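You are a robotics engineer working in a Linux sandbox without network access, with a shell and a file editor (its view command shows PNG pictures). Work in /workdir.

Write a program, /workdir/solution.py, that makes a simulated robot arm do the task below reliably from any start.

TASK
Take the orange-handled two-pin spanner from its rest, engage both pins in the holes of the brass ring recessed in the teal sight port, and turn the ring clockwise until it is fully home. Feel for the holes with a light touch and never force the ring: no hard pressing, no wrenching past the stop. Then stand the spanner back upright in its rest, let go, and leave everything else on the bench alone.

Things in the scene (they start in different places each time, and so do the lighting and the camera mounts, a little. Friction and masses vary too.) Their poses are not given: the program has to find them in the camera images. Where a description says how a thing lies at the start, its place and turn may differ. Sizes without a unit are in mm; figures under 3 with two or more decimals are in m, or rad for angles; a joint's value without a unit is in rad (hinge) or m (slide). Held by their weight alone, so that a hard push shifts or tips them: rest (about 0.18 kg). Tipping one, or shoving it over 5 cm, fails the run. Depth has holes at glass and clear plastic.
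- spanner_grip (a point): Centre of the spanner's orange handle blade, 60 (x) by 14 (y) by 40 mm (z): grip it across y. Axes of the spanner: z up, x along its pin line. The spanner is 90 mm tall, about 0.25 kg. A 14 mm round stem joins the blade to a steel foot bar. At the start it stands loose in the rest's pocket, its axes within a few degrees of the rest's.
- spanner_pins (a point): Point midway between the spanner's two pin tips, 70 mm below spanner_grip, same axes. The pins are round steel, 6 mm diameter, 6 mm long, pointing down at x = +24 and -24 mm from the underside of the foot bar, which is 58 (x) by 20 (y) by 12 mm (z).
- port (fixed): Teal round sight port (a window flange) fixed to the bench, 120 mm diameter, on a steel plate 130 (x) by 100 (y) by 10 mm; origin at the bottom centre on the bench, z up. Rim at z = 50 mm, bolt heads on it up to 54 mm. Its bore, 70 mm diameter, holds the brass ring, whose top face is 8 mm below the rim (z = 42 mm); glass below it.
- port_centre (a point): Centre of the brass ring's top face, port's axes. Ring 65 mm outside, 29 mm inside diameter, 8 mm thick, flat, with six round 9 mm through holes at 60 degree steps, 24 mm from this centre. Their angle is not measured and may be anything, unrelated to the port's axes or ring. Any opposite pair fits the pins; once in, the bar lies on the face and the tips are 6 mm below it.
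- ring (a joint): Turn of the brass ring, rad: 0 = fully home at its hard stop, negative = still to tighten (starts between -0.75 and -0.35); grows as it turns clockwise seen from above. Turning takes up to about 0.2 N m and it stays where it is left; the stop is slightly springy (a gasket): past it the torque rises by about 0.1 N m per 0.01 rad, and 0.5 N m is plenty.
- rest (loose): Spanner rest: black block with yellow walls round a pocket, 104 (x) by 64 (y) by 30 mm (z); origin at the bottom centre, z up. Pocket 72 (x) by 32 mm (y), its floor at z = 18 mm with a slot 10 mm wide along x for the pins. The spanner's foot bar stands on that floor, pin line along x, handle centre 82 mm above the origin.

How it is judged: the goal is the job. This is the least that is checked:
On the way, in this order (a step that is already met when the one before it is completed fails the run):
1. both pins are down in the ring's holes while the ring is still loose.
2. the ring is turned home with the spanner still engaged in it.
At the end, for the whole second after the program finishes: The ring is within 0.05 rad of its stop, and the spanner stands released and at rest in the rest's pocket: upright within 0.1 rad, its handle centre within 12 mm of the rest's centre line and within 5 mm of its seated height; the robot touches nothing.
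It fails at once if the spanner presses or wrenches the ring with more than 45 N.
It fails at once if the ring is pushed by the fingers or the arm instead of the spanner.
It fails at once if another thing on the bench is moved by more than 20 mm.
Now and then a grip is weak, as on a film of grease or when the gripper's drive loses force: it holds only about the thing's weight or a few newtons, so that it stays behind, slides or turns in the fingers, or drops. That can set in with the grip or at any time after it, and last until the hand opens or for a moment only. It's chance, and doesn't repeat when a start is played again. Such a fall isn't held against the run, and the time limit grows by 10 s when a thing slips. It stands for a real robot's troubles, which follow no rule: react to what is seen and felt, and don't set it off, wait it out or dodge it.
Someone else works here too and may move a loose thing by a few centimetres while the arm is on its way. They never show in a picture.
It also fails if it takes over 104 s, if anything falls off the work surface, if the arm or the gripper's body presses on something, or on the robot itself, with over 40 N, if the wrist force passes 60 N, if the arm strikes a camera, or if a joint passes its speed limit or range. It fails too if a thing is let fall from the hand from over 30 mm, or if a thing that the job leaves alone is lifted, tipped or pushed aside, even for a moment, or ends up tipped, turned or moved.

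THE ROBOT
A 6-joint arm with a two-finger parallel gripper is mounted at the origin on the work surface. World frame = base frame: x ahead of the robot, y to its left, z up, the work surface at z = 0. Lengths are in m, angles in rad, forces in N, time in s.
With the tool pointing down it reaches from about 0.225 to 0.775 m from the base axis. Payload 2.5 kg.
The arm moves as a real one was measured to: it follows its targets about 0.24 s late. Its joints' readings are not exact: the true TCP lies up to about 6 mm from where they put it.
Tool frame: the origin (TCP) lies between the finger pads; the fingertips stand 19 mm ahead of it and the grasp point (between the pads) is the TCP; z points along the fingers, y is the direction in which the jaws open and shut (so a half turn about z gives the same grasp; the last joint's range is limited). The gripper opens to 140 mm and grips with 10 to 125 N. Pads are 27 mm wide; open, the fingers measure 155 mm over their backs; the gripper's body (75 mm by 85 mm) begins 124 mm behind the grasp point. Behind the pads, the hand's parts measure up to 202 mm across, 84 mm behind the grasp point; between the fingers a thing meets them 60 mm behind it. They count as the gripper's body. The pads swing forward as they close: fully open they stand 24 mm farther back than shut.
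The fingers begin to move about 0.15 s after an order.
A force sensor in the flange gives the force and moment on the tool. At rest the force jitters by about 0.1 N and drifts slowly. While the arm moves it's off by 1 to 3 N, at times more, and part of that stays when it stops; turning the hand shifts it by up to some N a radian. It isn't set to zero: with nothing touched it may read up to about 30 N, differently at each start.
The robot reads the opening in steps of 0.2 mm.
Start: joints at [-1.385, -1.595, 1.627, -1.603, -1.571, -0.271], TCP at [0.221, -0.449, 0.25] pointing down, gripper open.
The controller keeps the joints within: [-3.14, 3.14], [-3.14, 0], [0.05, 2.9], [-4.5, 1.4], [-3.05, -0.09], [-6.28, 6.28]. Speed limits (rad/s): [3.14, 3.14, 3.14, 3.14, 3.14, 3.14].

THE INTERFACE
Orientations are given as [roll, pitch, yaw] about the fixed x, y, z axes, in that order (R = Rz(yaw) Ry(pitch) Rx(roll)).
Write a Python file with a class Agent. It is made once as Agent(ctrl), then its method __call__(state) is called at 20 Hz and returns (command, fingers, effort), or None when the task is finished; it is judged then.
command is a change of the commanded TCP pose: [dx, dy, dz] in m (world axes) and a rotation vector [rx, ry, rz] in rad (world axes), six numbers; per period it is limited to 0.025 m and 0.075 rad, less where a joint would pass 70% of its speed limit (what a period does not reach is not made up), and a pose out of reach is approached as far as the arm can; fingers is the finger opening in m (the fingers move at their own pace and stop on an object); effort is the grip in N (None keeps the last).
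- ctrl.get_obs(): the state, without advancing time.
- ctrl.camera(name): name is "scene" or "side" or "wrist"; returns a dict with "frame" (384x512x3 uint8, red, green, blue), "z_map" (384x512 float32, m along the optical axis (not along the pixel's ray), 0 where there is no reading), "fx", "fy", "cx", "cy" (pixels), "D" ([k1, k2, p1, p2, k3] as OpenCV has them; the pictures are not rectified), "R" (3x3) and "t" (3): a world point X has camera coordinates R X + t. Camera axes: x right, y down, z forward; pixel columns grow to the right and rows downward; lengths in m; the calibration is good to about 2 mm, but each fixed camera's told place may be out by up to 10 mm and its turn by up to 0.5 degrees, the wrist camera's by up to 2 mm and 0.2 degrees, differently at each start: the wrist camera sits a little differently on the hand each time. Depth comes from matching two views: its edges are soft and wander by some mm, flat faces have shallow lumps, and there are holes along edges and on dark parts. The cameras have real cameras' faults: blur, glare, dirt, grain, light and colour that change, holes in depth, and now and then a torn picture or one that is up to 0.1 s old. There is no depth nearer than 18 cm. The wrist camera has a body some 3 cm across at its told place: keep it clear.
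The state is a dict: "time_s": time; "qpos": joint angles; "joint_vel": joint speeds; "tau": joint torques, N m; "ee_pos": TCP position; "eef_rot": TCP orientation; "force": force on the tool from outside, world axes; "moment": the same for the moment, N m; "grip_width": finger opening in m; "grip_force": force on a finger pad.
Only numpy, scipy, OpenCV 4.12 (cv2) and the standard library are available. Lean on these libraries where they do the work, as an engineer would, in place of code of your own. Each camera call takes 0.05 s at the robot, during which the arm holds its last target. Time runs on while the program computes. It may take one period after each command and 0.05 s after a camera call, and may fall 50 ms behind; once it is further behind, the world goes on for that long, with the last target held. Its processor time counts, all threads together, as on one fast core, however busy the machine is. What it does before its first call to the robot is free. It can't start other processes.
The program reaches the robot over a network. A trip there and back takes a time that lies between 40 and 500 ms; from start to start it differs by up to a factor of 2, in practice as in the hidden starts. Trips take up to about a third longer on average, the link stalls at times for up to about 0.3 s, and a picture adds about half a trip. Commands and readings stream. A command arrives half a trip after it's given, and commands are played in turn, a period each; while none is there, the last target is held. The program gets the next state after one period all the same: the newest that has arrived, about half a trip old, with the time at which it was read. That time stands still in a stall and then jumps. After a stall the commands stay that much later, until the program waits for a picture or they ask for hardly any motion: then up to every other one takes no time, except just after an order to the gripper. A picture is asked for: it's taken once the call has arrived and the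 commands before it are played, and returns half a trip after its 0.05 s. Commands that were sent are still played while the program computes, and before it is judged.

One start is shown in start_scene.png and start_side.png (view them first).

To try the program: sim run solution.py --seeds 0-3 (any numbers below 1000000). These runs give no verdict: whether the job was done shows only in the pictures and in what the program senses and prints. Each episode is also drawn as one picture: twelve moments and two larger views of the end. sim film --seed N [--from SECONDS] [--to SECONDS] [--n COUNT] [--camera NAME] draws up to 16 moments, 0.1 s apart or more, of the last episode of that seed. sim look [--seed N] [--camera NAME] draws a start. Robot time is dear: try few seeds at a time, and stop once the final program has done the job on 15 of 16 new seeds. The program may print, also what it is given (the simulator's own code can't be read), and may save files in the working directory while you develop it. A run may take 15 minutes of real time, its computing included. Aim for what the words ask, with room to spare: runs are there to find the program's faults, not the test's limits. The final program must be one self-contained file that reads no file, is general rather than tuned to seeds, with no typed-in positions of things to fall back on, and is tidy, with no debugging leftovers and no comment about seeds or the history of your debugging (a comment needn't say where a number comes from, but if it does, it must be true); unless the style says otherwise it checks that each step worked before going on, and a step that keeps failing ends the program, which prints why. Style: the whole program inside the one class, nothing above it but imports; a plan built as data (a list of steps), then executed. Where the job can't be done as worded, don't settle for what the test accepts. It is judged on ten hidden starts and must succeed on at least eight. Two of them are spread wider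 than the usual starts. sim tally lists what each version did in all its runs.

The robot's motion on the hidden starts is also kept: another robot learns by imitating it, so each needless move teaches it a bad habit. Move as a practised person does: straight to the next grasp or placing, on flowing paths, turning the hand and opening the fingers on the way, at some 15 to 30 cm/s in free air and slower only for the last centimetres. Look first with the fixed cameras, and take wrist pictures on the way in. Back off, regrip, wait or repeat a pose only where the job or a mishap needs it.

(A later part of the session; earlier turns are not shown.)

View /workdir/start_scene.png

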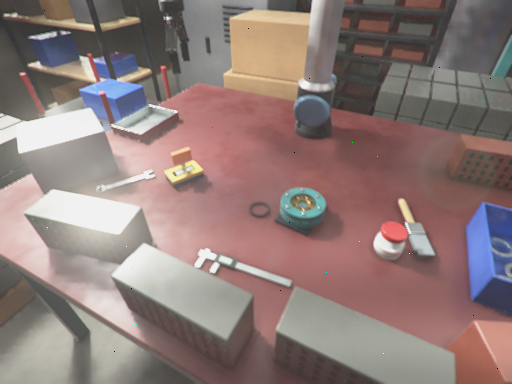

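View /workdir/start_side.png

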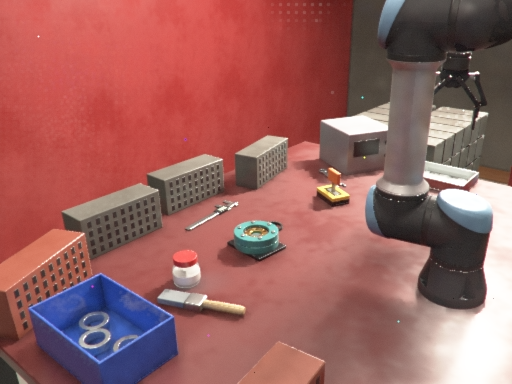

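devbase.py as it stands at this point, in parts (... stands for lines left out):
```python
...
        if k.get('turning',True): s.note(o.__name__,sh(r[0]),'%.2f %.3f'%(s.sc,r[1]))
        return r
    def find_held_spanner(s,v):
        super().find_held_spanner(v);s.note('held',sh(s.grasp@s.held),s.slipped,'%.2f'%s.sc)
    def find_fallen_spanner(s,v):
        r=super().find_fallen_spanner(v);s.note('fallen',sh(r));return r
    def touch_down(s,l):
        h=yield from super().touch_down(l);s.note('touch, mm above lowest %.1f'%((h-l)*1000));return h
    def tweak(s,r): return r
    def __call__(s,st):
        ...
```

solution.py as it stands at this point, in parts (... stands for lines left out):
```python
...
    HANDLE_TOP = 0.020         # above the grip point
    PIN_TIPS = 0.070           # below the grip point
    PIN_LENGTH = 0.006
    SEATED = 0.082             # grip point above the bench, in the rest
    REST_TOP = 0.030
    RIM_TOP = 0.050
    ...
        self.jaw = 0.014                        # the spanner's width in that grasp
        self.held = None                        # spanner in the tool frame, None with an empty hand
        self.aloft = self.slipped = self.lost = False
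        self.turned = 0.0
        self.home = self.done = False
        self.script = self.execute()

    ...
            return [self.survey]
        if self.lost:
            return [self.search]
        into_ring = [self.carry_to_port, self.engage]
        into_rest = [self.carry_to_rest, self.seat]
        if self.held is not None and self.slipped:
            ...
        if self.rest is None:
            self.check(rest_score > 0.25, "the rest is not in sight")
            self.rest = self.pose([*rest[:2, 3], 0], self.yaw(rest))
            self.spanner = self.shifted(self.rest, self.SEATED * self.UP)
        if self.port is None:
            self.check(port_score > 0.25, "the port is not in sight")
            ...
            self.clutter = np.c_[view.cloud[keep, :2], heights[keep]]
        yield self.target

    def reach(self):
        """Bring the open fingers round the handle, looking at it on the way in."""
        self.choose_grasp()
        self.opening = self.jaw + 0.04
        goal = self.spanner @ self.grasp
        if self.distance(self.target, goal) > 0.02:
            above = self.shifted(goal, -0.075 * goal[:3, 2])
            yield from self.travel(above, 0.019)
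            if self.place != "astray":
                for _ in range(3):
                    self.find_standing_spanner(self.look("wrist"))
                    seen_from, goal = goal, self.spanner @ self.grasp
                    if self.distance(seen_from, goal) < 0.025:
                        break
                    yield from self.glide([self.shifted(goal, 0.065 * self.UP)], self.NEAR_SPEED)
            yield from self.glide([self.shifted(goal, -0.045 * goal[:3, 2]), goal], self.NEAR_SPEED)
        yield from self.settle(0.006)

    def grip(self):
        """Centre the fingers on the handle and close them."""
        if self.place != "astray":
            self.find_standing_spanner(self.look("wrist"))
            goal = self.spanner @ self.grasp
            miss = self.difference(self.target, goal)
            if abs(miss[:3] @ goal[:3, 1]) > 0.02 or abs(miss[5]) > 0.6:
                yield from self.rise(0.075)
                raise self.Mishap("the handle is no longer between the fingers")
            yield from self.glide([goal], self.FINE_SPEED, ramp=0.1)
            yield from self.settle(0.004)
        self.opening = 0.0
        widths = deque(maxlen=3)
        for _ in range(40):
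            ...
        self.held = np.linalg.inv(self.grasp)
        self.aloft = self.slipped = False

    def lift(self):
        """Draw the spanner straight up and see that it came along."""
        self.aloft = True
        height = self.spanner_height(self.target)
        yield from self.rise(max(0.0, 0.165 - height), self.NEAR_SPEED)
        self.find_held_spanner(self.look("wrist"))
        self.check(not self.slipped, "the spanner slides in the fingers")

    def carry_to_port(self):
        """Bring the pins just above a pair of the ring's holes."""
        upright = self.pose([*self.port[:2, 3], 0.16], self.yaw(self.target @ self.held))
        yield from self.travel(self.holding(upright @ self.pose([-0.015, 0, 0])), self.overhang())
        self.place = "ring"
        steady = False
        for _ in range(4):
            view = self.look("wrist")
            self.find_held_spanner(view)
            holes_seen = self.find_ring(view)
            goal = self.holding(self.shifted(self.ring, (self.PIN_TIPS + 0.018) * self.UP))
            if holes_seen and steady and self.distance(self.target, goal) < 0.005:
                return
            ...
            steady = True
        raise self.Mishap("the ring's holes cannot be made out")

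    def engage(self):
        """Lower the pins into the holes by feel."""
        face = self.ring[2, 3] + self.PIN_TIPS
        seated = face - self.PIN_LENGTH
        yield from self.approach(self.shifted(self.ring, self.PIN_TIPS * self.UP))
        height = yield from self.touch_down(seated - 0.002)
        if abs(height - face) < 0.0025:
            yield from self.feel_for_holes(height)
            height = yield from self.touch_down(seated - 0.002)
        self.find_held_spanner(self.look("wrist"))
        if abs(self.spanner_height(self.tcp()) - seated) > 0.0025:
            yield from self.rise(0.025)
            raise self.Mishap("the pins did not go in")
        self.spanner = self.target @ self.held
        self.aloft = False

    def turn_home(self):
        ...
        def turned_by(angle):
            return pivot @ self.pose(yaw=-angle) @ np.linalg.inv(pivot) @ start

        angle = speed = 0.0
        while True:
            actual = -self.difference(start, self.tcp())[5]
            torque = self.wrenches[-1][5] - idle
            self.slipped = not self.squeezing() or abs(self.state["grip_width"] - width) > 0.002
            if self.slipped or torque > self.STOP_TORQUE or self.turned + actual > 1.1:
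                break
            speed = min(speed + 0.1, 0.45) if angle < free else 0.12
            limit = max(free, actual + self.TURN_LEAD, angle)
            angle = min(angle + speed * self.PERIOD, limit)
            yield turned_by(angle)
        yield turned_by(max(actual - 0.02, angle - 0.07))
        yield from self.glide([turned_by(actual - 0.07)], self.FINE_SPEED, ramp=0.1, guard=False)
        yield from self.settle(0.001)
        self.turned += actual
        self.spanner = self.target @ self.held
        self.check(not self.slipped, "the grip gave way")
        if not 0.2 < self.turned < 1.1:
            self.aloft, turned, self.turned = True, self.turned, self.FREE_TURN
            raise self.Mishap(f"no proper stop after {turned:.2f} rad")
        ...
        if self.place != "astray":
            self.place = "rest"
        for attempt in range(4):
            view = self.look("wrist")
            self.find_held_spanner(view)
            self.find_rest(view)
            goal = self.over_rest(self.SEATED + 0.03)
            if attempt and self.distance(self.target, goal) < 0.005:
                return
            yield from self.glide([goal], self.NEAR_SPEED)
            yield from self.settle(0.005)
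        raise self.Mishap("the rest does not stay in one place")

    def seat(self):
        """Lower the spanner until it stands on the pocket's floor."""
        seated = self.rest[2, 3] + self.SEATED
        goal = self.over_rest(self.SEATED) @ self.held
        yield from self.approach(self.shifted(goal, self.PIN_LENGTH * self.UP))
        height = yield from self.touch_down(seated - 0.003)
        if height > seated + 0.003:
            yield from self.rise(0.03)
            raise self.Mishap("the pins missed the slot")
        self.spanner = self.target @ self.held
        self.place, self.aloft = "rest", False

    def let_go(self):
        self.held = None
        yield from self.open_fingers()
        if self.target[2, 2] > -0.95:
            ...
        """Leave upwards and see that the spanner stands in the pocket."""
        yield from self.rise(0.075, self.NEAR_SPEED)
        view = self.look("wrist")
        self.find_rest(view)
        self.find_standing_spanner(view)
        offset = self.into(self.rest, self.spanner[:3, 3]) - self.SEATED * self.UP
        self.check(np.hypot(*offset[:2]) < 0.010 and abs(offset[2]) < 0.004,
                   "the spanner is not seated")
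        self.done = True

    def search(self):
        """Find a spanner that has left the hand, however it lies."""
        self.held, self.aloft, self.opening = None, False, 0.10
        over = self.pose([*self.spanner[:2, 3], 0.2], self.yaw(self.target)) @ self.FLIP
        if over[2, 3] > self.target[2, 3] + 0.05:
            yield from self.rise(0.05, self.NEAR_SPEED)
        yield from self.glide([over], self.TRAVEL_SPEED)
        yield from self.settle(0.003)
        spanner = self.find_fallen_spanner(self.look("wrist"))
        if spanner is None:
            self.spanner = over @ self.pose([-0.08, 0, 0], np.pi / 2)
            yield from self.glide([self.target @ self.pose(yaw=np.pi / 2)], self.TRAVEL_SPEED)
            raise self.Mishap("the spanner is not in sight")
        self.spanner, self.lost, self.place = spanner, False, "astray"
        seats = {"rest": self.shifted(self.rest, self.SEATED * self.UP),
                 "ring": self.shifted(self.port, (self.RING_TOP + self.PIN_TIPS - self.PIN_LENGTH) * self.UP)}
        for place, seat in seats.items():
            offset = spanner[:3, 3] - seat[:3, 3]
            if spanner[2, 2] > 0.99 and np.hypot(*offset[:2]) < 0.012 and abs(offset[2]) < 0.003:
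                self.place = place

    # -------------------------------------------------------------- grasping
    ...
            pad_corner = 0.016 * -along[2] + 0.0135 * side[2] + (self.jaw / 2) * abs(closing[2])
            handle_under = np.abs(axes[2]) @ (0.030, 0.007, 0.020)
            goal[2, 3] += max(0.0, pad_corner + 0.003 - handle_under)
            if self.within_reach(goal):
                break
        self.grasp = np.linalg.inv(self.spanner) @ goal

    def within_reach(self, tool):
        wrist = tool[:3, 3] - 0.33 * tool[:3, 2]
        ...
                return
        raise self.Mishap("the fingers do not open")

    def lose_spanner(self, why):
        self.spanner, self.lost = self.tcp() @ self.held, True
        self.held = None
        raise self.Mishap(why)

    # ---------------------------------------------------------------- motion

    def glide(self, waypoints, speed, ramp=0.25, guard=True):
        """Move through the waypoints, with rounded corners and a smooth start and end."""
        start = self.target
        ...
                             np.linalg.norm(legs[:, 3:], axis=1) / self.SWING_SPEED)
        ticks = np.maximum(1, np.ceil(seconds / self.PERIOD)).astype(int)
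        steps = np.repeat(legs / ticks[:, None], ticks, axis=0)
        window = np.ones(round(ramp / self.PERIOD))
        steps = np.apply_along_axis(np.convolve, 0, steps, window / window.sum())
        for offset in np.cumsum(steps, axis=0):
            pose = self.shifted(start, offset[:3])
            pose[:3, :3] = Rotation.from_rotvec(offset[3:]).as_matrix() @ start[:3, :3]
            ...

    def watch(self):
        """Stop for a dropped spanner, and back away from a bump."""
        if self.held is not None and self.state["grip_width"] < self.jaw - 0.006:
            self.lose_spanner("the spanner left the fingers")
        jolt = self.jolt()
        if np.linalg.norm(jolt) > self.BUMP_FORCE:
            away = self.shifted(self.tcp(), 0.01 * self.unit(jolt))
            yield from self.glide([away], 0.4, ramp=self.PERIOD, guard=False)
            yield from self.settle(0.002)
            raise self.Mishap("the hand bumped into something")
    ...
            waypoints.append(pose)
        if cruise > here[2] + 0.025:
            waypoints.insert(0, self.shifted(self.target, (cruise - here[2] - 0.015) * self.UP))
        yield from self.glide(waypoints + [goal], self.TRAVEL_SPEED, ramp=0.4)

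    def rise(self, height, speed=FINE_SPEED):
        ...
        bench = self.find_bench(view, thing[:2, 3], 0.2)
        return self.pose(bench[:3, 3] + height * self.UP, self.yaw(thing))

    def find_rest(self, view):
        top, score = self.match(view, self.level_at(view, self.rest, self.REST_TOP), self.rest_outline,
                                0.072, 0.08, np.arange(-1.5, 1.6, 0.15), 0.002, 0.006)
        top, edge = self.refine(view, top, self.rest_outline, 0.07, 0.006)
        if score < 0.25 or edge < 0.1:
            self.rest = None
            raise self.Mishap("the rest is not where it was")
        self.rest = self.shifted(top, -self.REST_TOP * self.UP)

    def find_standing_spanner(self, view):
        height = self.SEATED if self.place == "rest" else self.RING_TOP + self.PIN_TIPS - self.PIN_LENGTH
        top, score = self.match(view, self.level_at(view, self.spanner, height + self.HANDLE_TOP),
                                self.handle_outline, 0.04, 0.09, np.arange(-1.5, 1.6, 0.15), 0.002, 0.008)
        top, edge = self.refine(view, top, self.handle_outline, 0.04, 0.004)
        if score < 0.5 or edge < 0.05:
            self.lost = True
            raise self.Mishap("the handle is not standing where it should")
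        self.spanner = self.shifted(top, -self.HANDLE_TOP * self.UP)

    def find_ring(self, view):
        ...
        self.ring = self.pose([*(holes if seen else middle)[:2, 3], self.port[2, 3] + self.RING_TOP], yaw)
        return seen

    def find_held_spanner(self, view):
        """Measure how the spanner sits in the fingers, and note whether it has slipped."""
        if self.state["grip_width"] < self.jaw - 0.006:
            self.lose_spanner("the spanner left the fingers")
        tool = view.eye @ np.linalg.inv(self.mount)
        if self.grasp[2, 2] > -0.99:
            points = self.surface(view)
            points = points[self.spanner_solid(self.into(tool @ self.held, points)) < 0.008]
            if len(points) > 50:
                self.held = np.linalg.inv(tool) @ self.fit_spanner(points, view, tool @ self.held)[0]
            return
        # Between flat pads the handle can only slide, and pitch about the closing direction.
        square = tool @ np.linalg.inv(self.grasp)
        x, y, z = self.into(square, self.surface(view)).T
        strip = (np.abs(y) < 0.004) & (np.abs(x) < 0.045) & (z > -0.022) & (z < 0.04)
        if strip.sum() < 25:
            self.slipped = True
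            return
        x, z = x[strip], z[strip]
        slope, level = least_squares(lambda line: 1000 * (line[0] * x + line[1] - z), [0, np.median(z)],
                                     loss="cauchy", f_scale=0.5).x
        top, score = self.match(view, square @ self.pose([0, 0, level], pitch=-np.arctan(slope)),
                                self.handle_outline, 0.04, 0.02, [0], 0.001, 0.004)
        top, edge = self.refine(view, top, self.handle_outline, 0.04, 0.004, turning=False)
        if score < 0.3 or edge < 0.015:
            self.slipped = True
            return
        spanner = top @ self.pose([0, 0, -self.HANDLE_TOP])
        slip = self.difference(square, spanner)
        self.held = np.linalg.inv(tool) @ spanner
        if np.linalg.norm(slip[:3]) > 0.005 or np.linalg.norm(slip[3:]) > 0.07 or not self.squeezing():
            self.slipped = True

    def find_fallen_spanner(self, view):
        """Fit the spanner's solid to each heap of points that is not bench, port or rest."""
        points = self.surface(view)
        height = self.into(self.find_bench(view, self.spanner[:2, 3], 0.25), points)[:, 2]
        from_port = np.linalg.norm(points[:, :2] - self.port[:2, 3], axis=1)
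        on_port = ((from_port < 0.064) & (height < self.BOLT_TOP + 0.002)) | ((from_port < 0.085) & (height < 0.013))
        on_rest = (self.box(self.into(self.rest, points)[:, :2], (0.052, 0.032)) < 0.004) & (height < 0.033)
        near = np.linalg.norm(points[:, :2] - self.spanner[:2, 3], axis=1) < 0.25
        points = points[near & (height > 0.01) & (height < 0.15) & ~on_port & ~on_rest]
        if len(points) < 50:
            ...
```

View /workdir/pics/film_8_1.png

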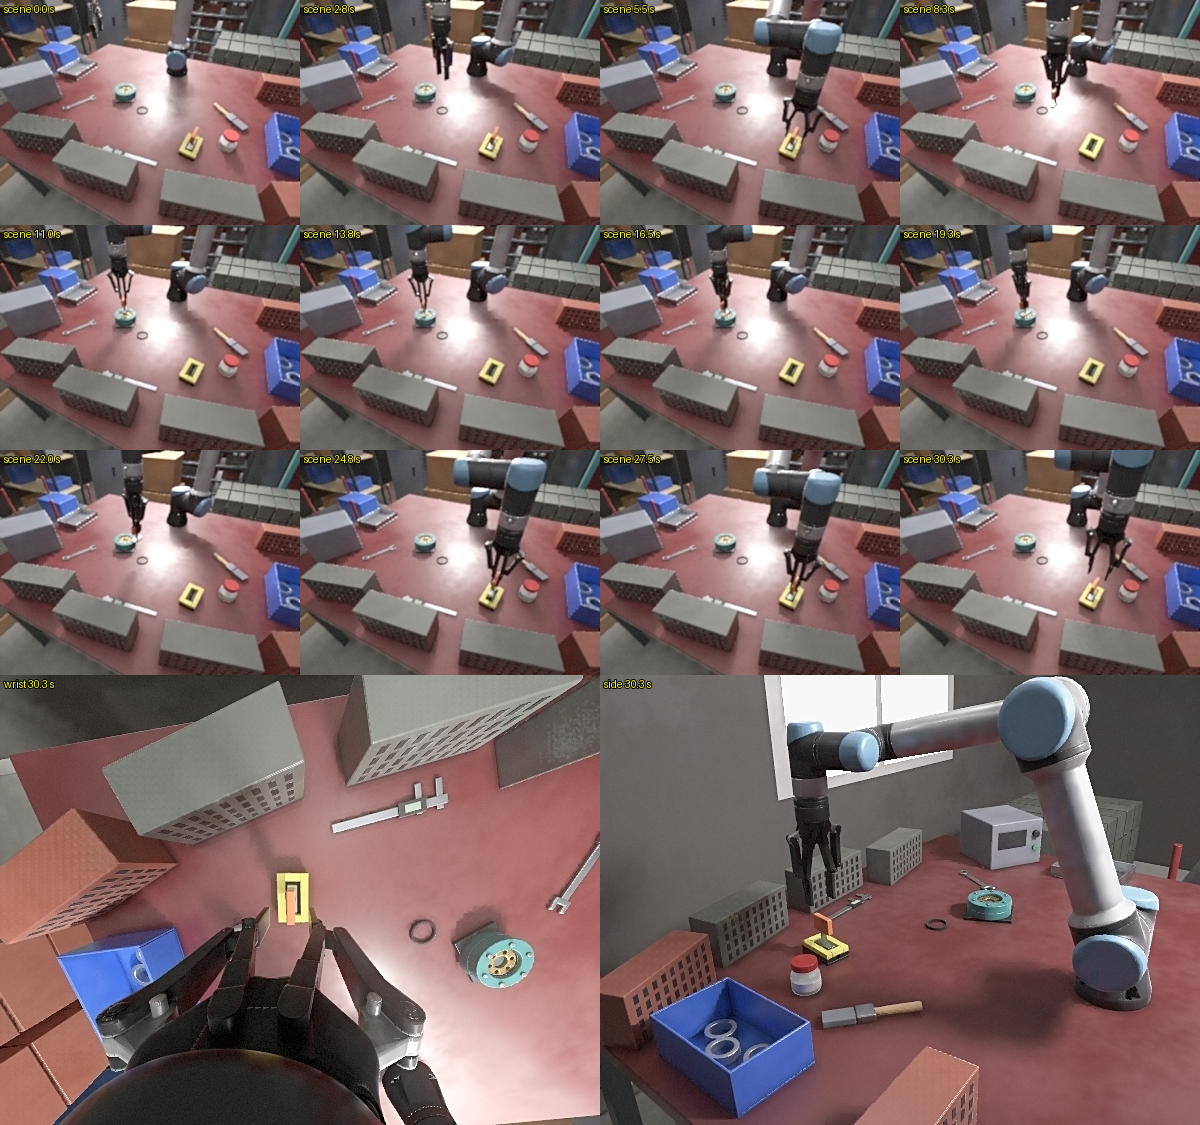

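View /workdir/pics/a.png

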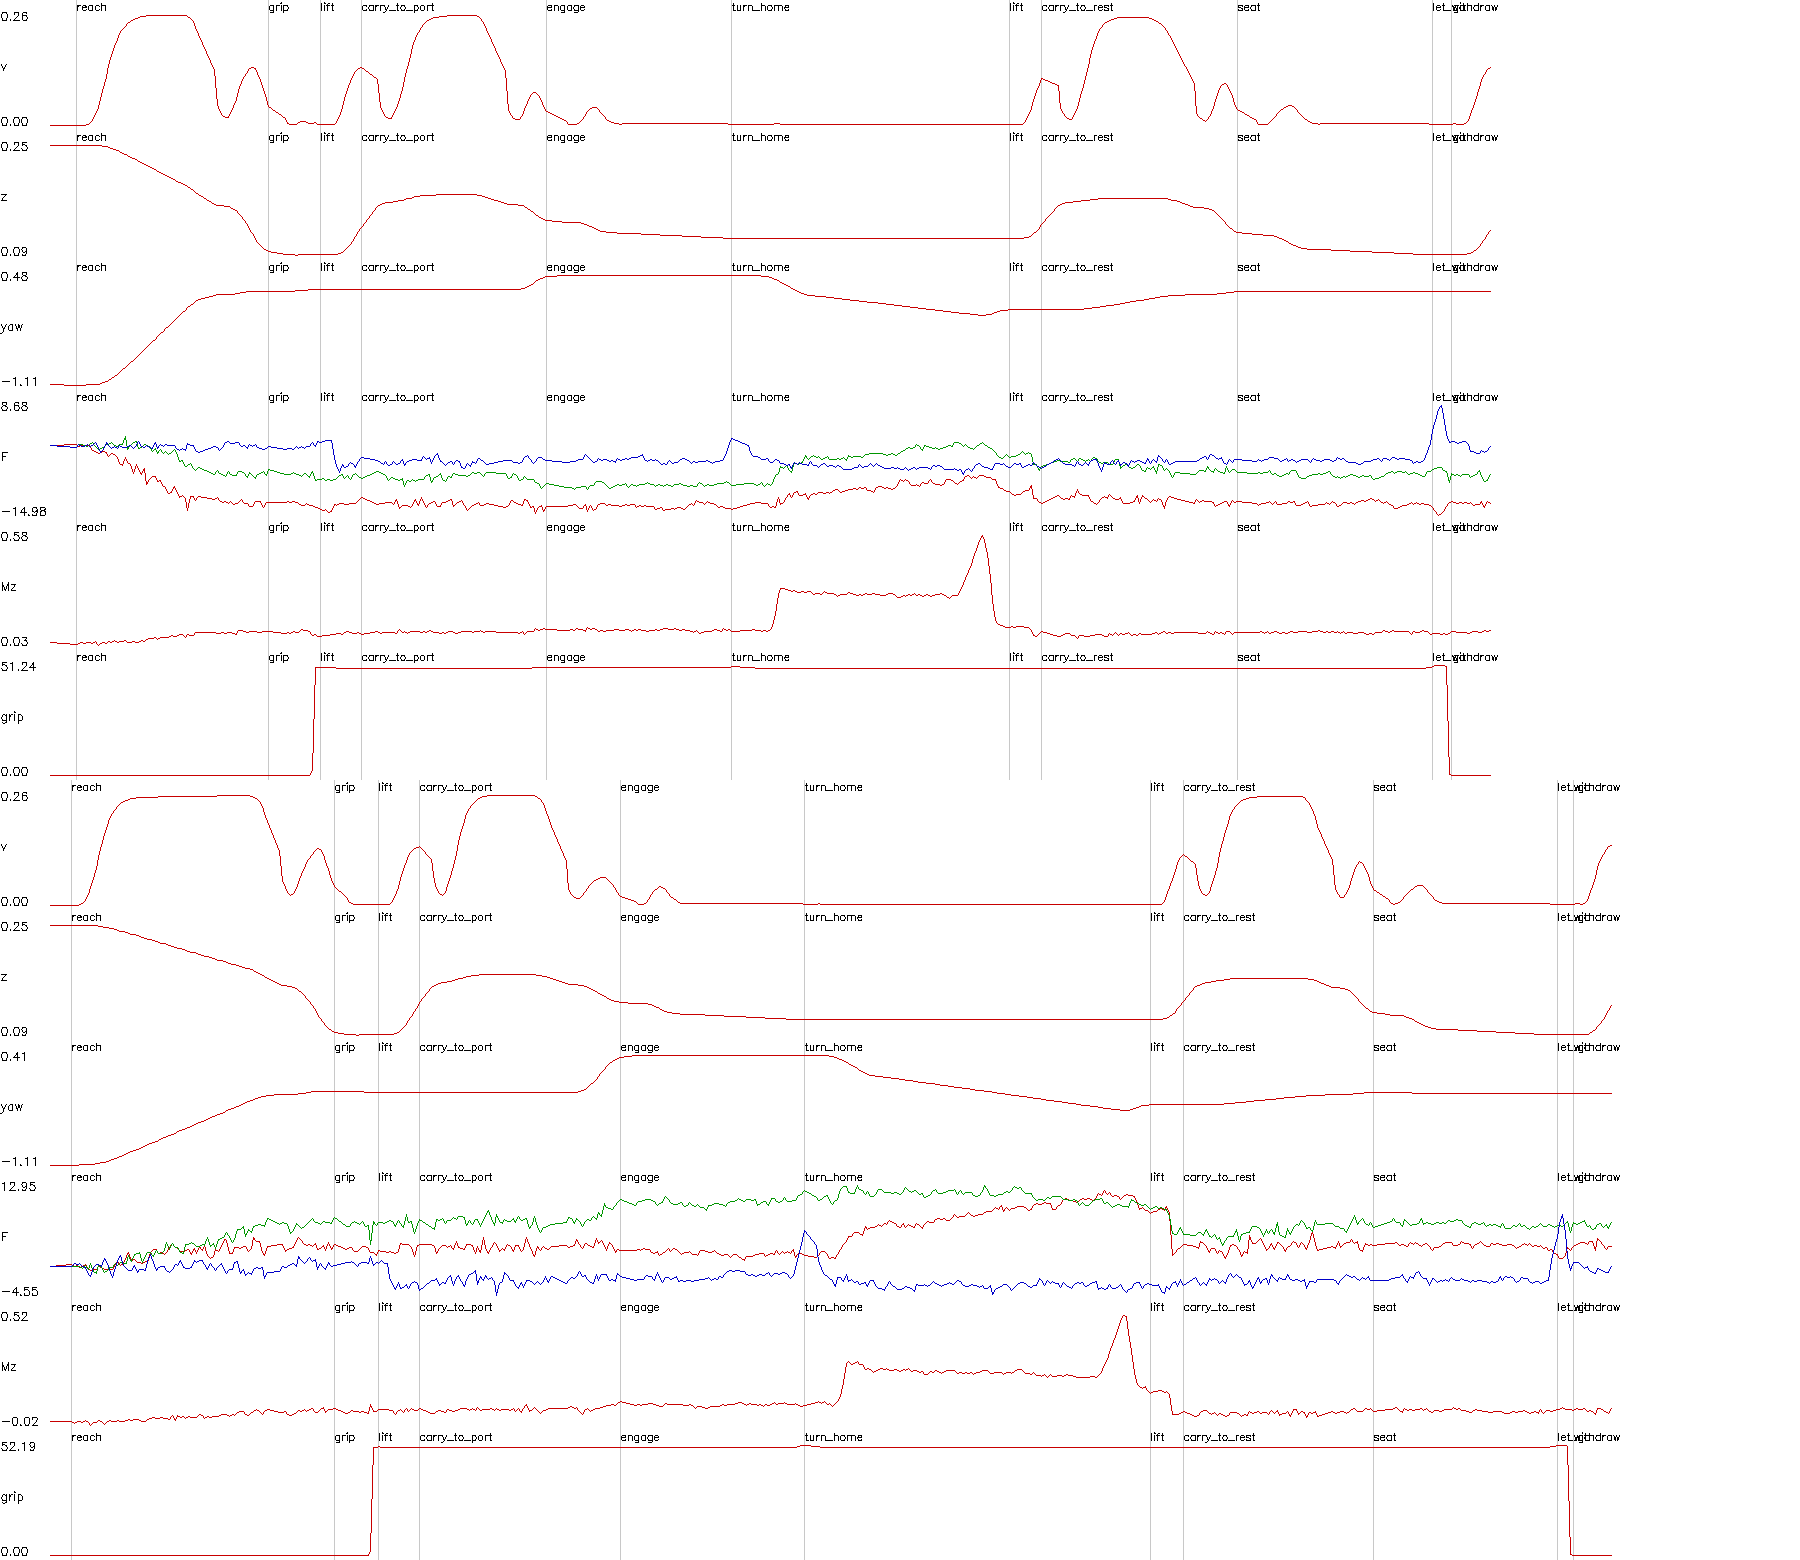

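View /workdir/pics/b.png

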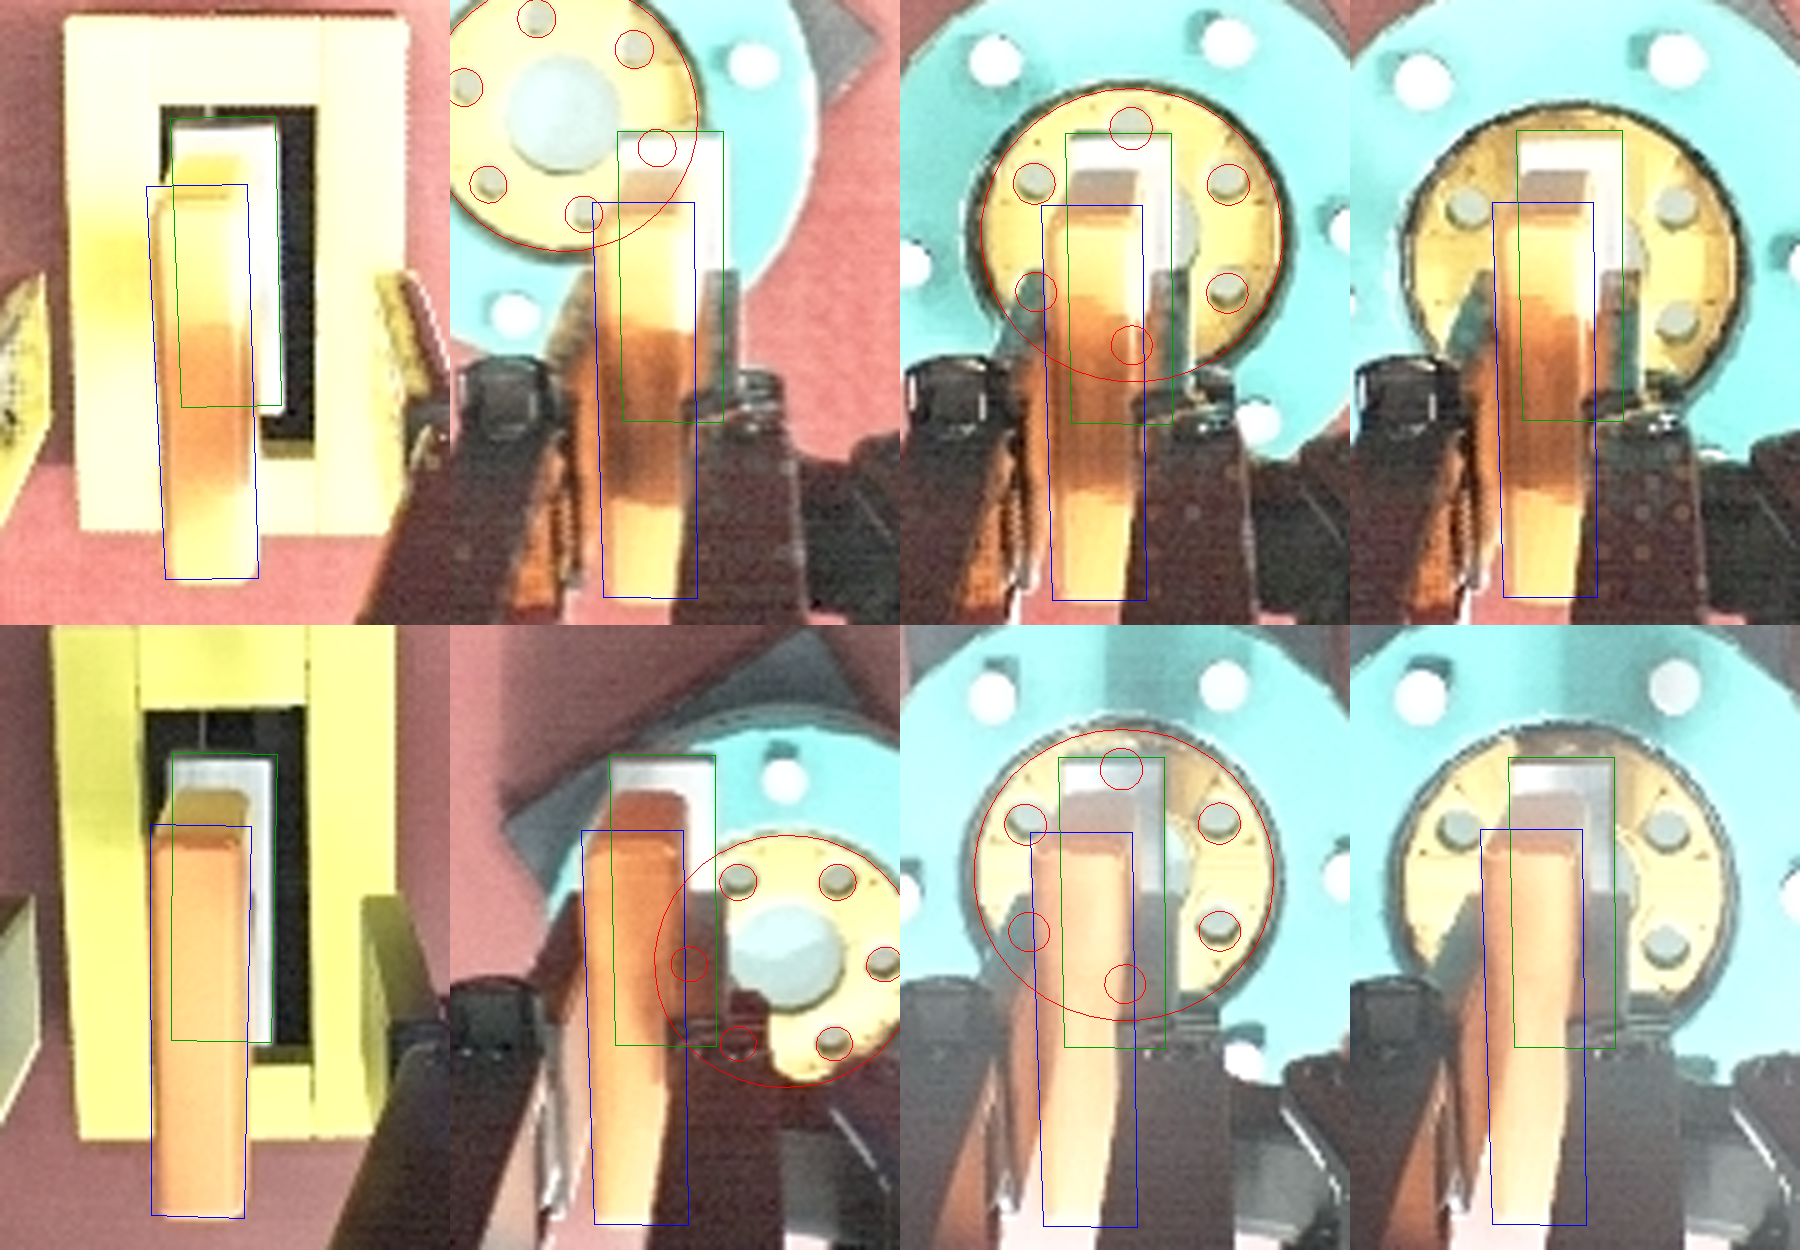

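```bash
cd /workdir; python3 - <<'E'
s=open('solution.py').read()
def rep(a,b,n=1):
    global s
    assert s.count(a)>=1,a
    s=s.replace(a,b) if n==0 else s.replace(a,b,n)
def method(name,new):
    global s
    i=s.index('    def %s('%name);j=min(x for x in(s.find('\n    def ',i+5),s.find('\n    # ---',i),s.find('\n    @static',i)) if x>0)
    s=s[:i]+new.strip('\n')+'\n'+s[j:]
method('reach','''
    def reach(self):
        """Bring the open fingers round the handle, looking at it on the way in."""
        self.choose_grasp()
        self.opening = self.jaw + 0.04
        goal = self.spanner @ self.grasp
        if self.distance(self.target, goal) > 0.05:
            yield from self.travel(goal @ self.pose([0, 0, -0.075]), 0.019)
            for _ in range(3):
                if self.place == "astray":
                    yield from self.settle(0.002)
                self.find_handle(self.look("wrist"))
                seen_from, goal = goal, self.spanner @ self.grasp
                if self.distance(seen_from, goal) < 0.025:
                    break
                yield from self.glide([goal @ self.pose([0, 0, -0.065])], self.NEAR_SPEED)
            speed = self.FINE_SPEED if self.place == "astray" else self.NEAR_SPEED
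            yield from self.glide([goal @ self.pose([0, 0, -0.045]), goal], speed)
        yield from self.settle(0.006)
''')
rep('''            self.find_standing_spanner(self.look("wrist"))
            goal = self.spanner @ self.grasp
            miss''','''            self.find_handle(self.look("wrist"))
            goal = self.spanner @ self.grasp
            miss''')
rep('''            yield from self.glide([goal], self.FINE_SPEED, ramp=0.1)
            yield from self.settle(0.004)
''','''            yield from self.glide([goal], self.FINE_SPEED)
            yield from self.settle(0.004)
''')
method('lift','''
    def lift(self):
        """Draw the spanner straight up. If it slides, put it straight back for a new grip."""
        from_seat = self.place != "astray" and not self.aloft
        self.aloft = True
        yield from self.rise(max(0.0, 0.165 - self.spanner_height(self.target)), self.NEAR_SPEED)
        yield from self.inspect()
        if self.slipped and from_seat:
            height = yield from self.lower(self.spanner)
            self.aloft = height > self.spanner[2, 3] + 0.003
        self.check(not self.slipped, "the spanner slides in the fingers")
''')
rep('''            view = self.look("wrist")
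            self.find_held_spanner(view)
            holes_seen = self.find_ring(view)
''','''            holes_seen = self.find_ring((yield from self.inspect()))
''')
rep('''            view = self.look("wrist")
            self.find_held_spanner(view)
            self.find_rest(view)
''','''            self.require_rest((yield from self.inspect()))
''')
method('engage','''
    def engage(self):
        """Lower the pins into the holes by feel."""
        seat = self.shifted(self.ring, (self.PIN_TIPS - self.PIN_LENGTH) * self.UP)
        height = yield from self.lower(seat)
        if abs(height - seat[2, 3] - self.PIN_LENGTH) < 0.0025:
            yield from self.feel_for_holes(height)
            yield from self.touch_down(seat[2, 3])
        yield from self.inspect()
        if abs(self.spanner_height(self.tcp()) - seat[2, 3]) > 0.0025:
            yield from self.rise(0.025)
            raise self.Mishap("the pins did not go in")
        self.spanner = self.target @ self.held
        self.aloft = False
''')
rep('''        angle = speed = 0.0
''','''        angle = speed = 0.0
        drag = [self.STOP_TORQUE - 0.05]
''')
rep('''            if self.slipped or torque > self.STOP_TORQUE or self.turned + actual > 1.1:
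                break
''','''            stopped = torque > max(self.STOP_TORQUE, np.median(drag) + 0.08)
            if self.slipped or stopped or actual > 1.1:
                break
            if actual > 0.15:
                drag.append(torque)
''')
rep("self.FINE_SPEED, ramp=0.1, guard=False)\n        yield from self.settle(0.001)","self.FINE_SPEED, guard=False)\n        yield from self.settle(0.003)")
rep("        if not 0.2 < self.turned < 1.1:","        if not stopped or self.turned < 0.2:")
method('seat','''
    def seat(self):
        """Lower the spanner until it stands on the pocket's floor."""
        seat = self.over_rest(self.SEATED) @ self.held
        height = yield from self.lower(seat)
        if abs(height - seat[2, 3] - self.PIN_LENGTH) < 0.003:
            yield from self.feel_for_holes(height)
            height = yield from self.touch_down(seat[2, 3])
        if height > seat[2, 3] + 0.003:
            yield from self.rise(0.03)
            raise self.Mishap("the pins missed the slot")
        self.spanner = self.target @ self.held
        self.place, self.aloft = "rest", False
''')
rep('''        self.find_rest(view)
        self.find_standing_spanner(view)
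''','''        self.require_rest(view)
        self.find_handle(view)
''')
rep('''        self.check(np.hypot(*offset[:2]) < 0.010 and abs(offset[2]) < 0.004,
                   "the spanner is not seated")
''','''        self.check(np.all(np.abs(offset) < (0.009, 0.005, 0.004)), "the spanner is not seated")
''')
method('search','''
    def search(self):
        """Find a spanner that has left the hand, however it lies."""
        self.held, self.aloft, self.opening = None, False, 0.10
        over = self.pose([*self.spanner[:2, 3], 0.2], self.yaw(self.target) + self.search_turn)
        over = over @ self.pose([-0.04, 0, 0]) @ self.FLIP
        clear = self.shifted(self.target, max(0.0, 0.17 - self.target[2, 3]) * self.UP)
        yield from self.glide([clear, over], self.NEAR_SPEED)
        yield from self.settle(0.003)
        view = self.look("wrist")
        self.find_rest(view)
        spanner = self.find_fallen_spanner(view)
        self.search_turn = np.pi / 2 * (spanner is None)
        self.check(spanner is not None, "the spanner is not in sight")
        self.spanner, self.lost, self.place = spanner, False, "astray"
        for place, thing in (("rest", self.rest), ("ring", self.port)):
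            offset = spanner[:3, 3] - thing[:3, 3] - self.SEATED[place] * self.UP
            if spanner[2, 2] > 0.99 and np.hypot(*offset[:2]) < 0.012 and abs(offset[2]) < 0.003:
                self.place = place
''')
rep('''        self.turned = 0.0
''','''        self.turned = self.search_turn = 0.0
''')
s=s.replace('self.SEATED[place]','@@').replace('self.SEATED','self.SEATED["rest"]').replace('@@','self.SEATED[place]')
rep('''    SEATED = 0.082             # grip point above the bench, in the rest''','''    SEATED = {"rest": 0.082, "ring": 0.106}     # grip point above the bench''')
method('within_reach','''
    def workable(self, tool):
        """Whether the arm reaches this pose with the hand clear of the clutter."""
        wrist = tool[:3, 3] - 0.33 * tool[:3, 2]
        in_the_way = self.box(self.into(tool, self.clutter) - (0, 0, -0.19), (0.05, 0.09, 0.13)) < 0
        return 0.25 < np.hypot(*wrist[:2]) < 0.77 and in_the_way.sum() < 3
''')
s=s.replace('within_reach','workable')
rep('''    def lose_spanner(self, why):
        self.spanner, self.lost = self.tcp() @ self.held, True
        self.held = None
        raise self.Mishap(why)
''','''    def check_hold(self):
        if self.held is not None and self.state["grip_width"] < self.jaw - 0.006:
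            self.spanner, self.lost = self.tcp() @ self.held, True
            self.held = None
            raise self.Mishap("the spanner left the fingers")

    def inspect(self):
        """Take a wrist picture and measure the held spanner; twice if something seems wrong."""
        view = self.look("wrist")
        if not self.find_held_spanner(view):
            yield self.target
            yield from self.settle(0.002)
            view = self.look("wrist")
            self.find_held_spanner(view)
        self.check_hold()
        return view
''')
rep('''        if self.held is not None and self.state["grip_width"] < self.jaw - 0.006:
            self.lose_spanner("the spanner left the fingers")
''','''        self.check_hold()
''')
rep("speed, ramp=0.25, guard=True","speed, rounding=5, guard=True")
rep('''        window = np.ones(round(ramp / self.PERIOD))
        steps = np.apply_along_axis(np.convolve, 0, steps, window / window.sum())
''','''        steps = ndimage.uniform_filter1d(steps, rounding, axis=0, mode="reflect")
        steps = np.apply_along_axis(np.convolve, 0, steps, np.ones(3) / 3)
''')
rep('''            yield from self.glide([away], 0.4, ramp=self.PERIOD, guard=False)''','''            yield from self.glide([away], 0.45, guard=False)''')
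rep("self.TRAVEL_SPEED, ramp=0.4)","self.TRAVEL_SPEED, rounding=7)")
method('approach','''
    def lower(self, seat):
        """Line the spanner up over a seat and feel it down. Returns its height at the touch."""
        goal = self.holding(self.shifted(seat, (self.PIN_LENGTH + 0.002) * self.UP))
        drop = self.target[2, 3] - goal[2, 3]
        if drop > 0:
            midway = self.shifted(goal, 0.7 * drop * self.UP)
            yield from self.glide([midway, goal], max(self.FINE_SPEED, 2 * drop), rounding=3)
        return (yield from self.touch_down(seat[2, 3]))
''')
method('touch_down','''
    def touch_down(self, seated):
        """Sink until the spanner touches, ease off, and return its height there. The pace is
        gentle where the pins enter and where the bar lands, and brisker in between."""
        idle = np.median(self.wrenches, axis=0)[2]
        while True:
            height, aim = self.spanner_height(self.tcp()), self.spanner_height(self.target)
            if self.jolt()[2] > self.TOUCH_FORCE or self.wrenches[-1][2] - idle > 2 * self.TOUCH_FORCE:
                yield self.shifted(self.target, (height - aim + 0.0006) * self.UP)
                return height
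            if height < seated - 0.002:
                return height
            sink = np.clip(self.TOUCH_LEAD - (height - aim), 0, self.TOUCH_SPEED * self.PERIOD)
            if height < seated + self.PIN_LENGTH - 0.0012:
                sink = max(sink, min(aim - seated - 0.0008, 0.0006))
            yield self.shifted(self.target, -sink * self.UP)
            yield from self.watch()
''')
method('find_rest','''
    def find_rest(self, view):
        """Update the rest's pose if it shows near its last place."""
        if self.distance(self.rest, view.eye) > 0.5:
            return False
        top, score = self.match(view, self.level_at(view, self.rest, self.REST_TOP), self.rest_outline,
                                0.072, 0.08, np.arange(-1.5, 1.6, 0.15), 0.002, 0.006)
        top, edge = self.refine(view, top, self.rest_outline, 0.07, 0.006)
        seen = score > 0.25 and edge > 0.1
        if seen:
            self.rest = self.shifted(top, -self.REST_TOP * self.UP)
        return seen

    def require_rest(self, view):
        if not self.find_rest(view):
            self.rest = None
            raise self.Mishap("the rest is not where it was")
''')
method('find_standing_spanner','''
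    def find_handle(self, view):
        """Update the pose of the spanner that is not in the hand."""
        if self.place == "astray":
            self.spanner = self.refit_spanner(view, self.spanner)
            return
        plane = self.level_at(view, self.spanner, self.SEATED[self.place] + self.HANDLE_TOP)
        top, score = self.match(view, plane, self.handle_outline, 0.04, 0.09,
                                np.arange(-1.5, 1.6, 0.15), 0.002, 0.008)
        top, edge = self.refine(view, top, self.handle_outline, 0.04, 0.004)
        if score < 0.5 or edge < 0.05:
            if self.place == "rest":
                self.require_rest(view)
            self.lost = True
            raise self.Mishap("the handle is not standing where it should")
        self.spanner = self.shifted(top, -self.HANDLE_TOP * self.UP)
''')
method('find_held_spanner','''
    def find_held_spanner(self, view):
        """Measure how the spanner sits in the fingers. False if it is unseen or has just slipped."""
        tool = view.eye @ np.linalg.inv(self.mount)
        before = tool @ self.held
        if self.grasp[2, 2] > -0.99:
            self.held = np.linalg.inv(tool) @ self.refit_spanner(view, before)
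            return True
        # Between flat pads the handle can only slide, and pitch about the closing direction.
        square = tool @ np.linalg.inv(self.grasp)
        x, y, z = self.into(square, self.surface(view)).T
        strip = (np.abs(y) < 0.004) & (np.abs(x) < 0.045) & (z > -0.024) & (z < 0.04)
        if strip.sum() < 25:
            return False
        x, z = x[strip], z[strip]
        slope, level = least_squares(lambda line: 1000 * (line[0] * x + line[1] - z), [0, np.median(z)],
                                     loss="cauchy", f_scale=0.5).x
        top, score = self.match(view, square @ self.pose([0, 0, level], pitch=-np.arctan(slope)),
                                self.handle_outline, 0.04, 0.02, [0], 0.001, 0.004)
        top, edge = self.refine(view, top, self.handle_outline, 0.04, 0.004, turning=False)
        if score < 0.25:
            return False
        # The end face that the camera sees makes the top look longer on that side.
        end_face = 0.0008 * np.sign(self.into(top, view.eye[:3, 3])[0])
        spanner = top @ self.pose([-end_face, 0, -self.HANDLE_TOP])
        self.held = np.linalg.inv(tool) @ spanner
        slip = self.difference(square, spanner)
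        if np.linalg.norm(slip[:3]) > 0.005 or np.linalg.norm(slip[3:]) > 0.07 or not self.squeezing():
            self.slipped = True
        return not self.slipped or self.distance(before, spanner) < 0.002

    def refit_spanner(self, view, spanner):
        """Improve a rough pose of the spanner from the points close to it."""
        points = self.surface(view)
        points = points[self.into(self.find_bench(view, spanner[:2, 3], 0.3), points)[:, 2] > 0.008]
        for margin in (0.008, 0.003):
            near = points[self.spanner_solid(self.into(spanner, points)) < margin]
            if len(near) > 50:
                spanner = self.fit_spanner(near[::max(1, len(near) // 300)], view, spanner)[0]
        return spanner
''')
open('solution.py','w').write(s)
d=open('devbase.py').read()
d=d.replace("super().find_held_spanner(v);s.note('held',sh(s.grasp@s.held),s.slipped,'%.2f'%s.sc)","r=super().find_held_spanner(v);s.note('held',sh(s.grasp@s.held),s.slipped,r,'%.2f'%s.sc);return r").replace('above lowest','above seat')
open('devbase.py','w').write(d)
E
cat > dev_bias.py <<'E'
import sys; sys.path.insert(0,'/workdir')
from devbase import *
class Agent(Dev):
    def engage(s):
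        s.ring=s.ring@s.pose([.002,-.0015,0]); yield from super().engage()
    def seat(s):
        s.rest=s.rest@s.pose([0,.0035,0]); yield from super().seat()
E
cat > dev_drop.py <<'E'
import sys; sys.path.insert(0,'/workdir')
from devbase import *
class Agent(Dev):
    n=0
    def tweak(s,r):
        if s.cur=='carry_to_port' and s.n<100:
            s.n+=1
            if 18<s.n<22: return r[0],.025,r[2]
        return r
E
sim run dev_bias.py --seeds 2; sim run dev_drop.py --seeds 3
```

```text
seed 2: ran (35.07 s, 0.47 s of it while the program computed)
  peaks (forces smoothed over 0.04 s; joint_speed as a share of its limit): {'wrist_N': 7.77, 'joint_speed': 0.29}
  printed:
        >> survey 0.0
        rest_outline [ 580.  -164.3   19.    -0.4   -0.2  149. ] 0.47
        rim_outline [524.  247.6  42.5   0.5  -0.    0. ] 0.71
        >> reach 0.6
        handle_outline [ 584.7 -170.5  105.4    0.     0.   155.5] 0.80 0.106
        >> grip 3.9
        handle_outline [ 586.  -170.2  105.4    0.     0.   155. ] 0.89 0.106
        >> lift 4.9
        held [ 1.3 -0.3 -0.1 -0.  -0.1 -0. ] False True 0.56
        >> carry_to_port 5.8
        held [ 0.8 -0.4 -0.   0.   0.2 -0. ] False True 0.57
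        rim_outline [525.1 241.2  53.8   0.    0.   -0. ] 0.37 0.191
        ring_outline [525.7 243.4  45.8   0.    0.   23.6] 0.37 0.060
        held [ 0.9 -0.5 -0.1  0.   0.1  0. ] False True 0.57
        rim_outline [526.2 244.6  54.    0.    0.   -0. ] 0.63 0.308
        ring_outline [526.6 244.2  46.    0.    0.   21.7] 0.29 0.072
        >> engage 8.9
        touch, mm above seat 5.2
        touch, mm above seat -0.6
        held [ 1.3 -0.3 -0.  -0.   0.1 -0. ] False True 0.56
        >> turn_home 15.6
        >> lift 21.4
        held [ 1.4 -0.6 -0.  -0.   0.1 -0. ] False True 0.58
        >> carry_to_rest 22.1
        held [ 0.9 -0.3 -0.1 -0.   0.2  0. ] False True 0.57
        rest_outline [ 585.2 -169.6   34.1    0.     0.   155.1] 0.84 0.447
        held [ 1.1 -0.4 -0.1  0.   0.1 -0. ] False True 0.58
        rest_outline [ 584.1 -169.8   34.     0.     0.   154.8] 0.54 0.304
        >> seat 25.3
        touch, mm above seat 5.2
        touch, mm above seat -0.4
        >> let_go 32.4
        >> withdraw 32.7
        rest_outline [ 583.7 -170.2   33.7    0.     0.   156.1] 0.63 0.363
        handle_outline [ 585.5 -172.2  105.5    0.     0.   154.8] 0.89 0.108
    Done: the ring stopped after 0.67 rad, the spanner is in its rest.
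    /workdir/data/r_6263.pkl
seed 2 drawn, picture: /workdir/pics/film_9_2.png
1 run
seed 3: ran (53.23 s, 0.83 s of it while the program computed)
  peaks (forces smoothed over 0.04 s; joint_speed as a share of its limit): {'wrist_N': 9.81, 'joint_speed': 0.47}
  printed:
        >> survey 0.0
        rest_outline [519.9 100.1  28.3   0.1   0.2 160.4] 0.49
        rim_outline [ 543.9 -243.9   49.3   -0.2   -0.1    0. ] 0.61
        >> reach 0.5
        handle_outline [511.2  99.7 106.4   0.    0.  159.8] 0.69 0.077
        >> grip 4.3
        handle_outline [513.   99.9 106.3   0.    0.  160.7] 0.84 0.104
        >> lift 5.2
        held [ 1.1 -0.8 -0.1  0.   0.3 -0. ] False True 0.55
        >> carry_to_port 6.0
    7.5 s, carry_to_port: the spanner left the fingers
        >> search 7.5
        rest_outline [511.5  97.4  34.1   0.    0.  159.2] 0.46 0.226
        fallen [ 445.2 -154.3   12.8  -92.2    0.4  152.2]
        >> reach 9.0
        >> grip 13.4
        >> lift 14.0
        held [ 1.2  0.5 -1.5  0.8  1.  -0.3] False True 0.46
        >> carry_to_rest 15.3
        held [ 1.1  0.4 -1.6  0.   1.1 -0.4] False True 0.46
        rest_outline [513.6 102.9  35.1   0.    0.  161. ] 0.80 0.412
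        held [ 0.5  0.5 -1.6 -0.2  1.  -0.3] False True 0.80
        rest_outline [515.5 108.5  34.6   0.    0.  161.6] 0.63 0.281
        held [ 1.6  0.4 -1.6 -0.1  1.  -0.3] False True 0.63
        rest_outline [515.8 106.   34.8   0.    0.  160.9] 0.57 0.196
        >> seat 18.9
        touch, mm above seat 5.5
        touch, mm above seat -0.4
        >> let_go 28.0
        >> reach 29.0
        handle_outline [513.3 101.3 106.7   0.    0.  159.7] 0.90 0.101
        >> grip 32.2
        handle_outline [513.2 101.2 106.4   0.    0.  161. ] 0.88 0.085
        >> lift 33.1
        held [-1.6  0.9 -0.1  0.   0.8 -0. ] False True 0.56
        >> carry_to_port 34.0
        held [-1.1  0.9 -0.2  0.   0.7  0. ] False True 0.55
        rim_outline [ 539.8 -249.9   55.7    0.     0.     0. ] 0.57 0.286
        ring_outline [ 538.9 -251.3   47.6    0.     0.    36.9] 0.67 0.185
        held [-1.5  1.1 -0.2  0.   0.7 -0. ] False True 0.52
        rim_outline [ 538.8 -251.3   55.1    0.     0.     0. ] 0.62 0.309
        ring_outline [ 538.3 -251.3   47.3    0.     0.    37.6] 0.33 0.080
        >> engage 36.7
        touch, mm above seat -0.2
        held [-1.4  0.9 -0.1  0.   1.2 -0. ] False True 0.55
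        >> turn_home 39.8
        >> lift 44.1
        held [-1.4  1.  -0.1  0.   1.2  0. ] False True 0.54
        >> carry_to_rest 44.8
        held [-1.5  0.9 -0.1  0.   0.8  0. ] False True 0.55
        rest_outline [514.   96.9  34.6   0.    0.  161. ] 0.66 0.357
        held [-1.2  0.9 -0.2  0.   0.6  0. ] False True 0.54
        rest_outline [514.2  97.7  34.5   0.    0.  160. ] 0.51 0.288
        >> seat 47.6
        touch, mm above seat 0.1
        >> let_go 50.6
        >> withdraw 50.9
        rest_outline [513.9  98.2  34.8   0.    0.  161.2] 0.66 0.338
        handle_outline [512.4  98.4 106.4   0.    0.  160.3] 0.91 0.103
    Done: the ring stopped after 0.56 rad, the spanner is in its rest.
    /workdir/data/r_7494.pkl
seed 3 drawn, picture: /workdir/pics/film_10_3.png
1 run
```

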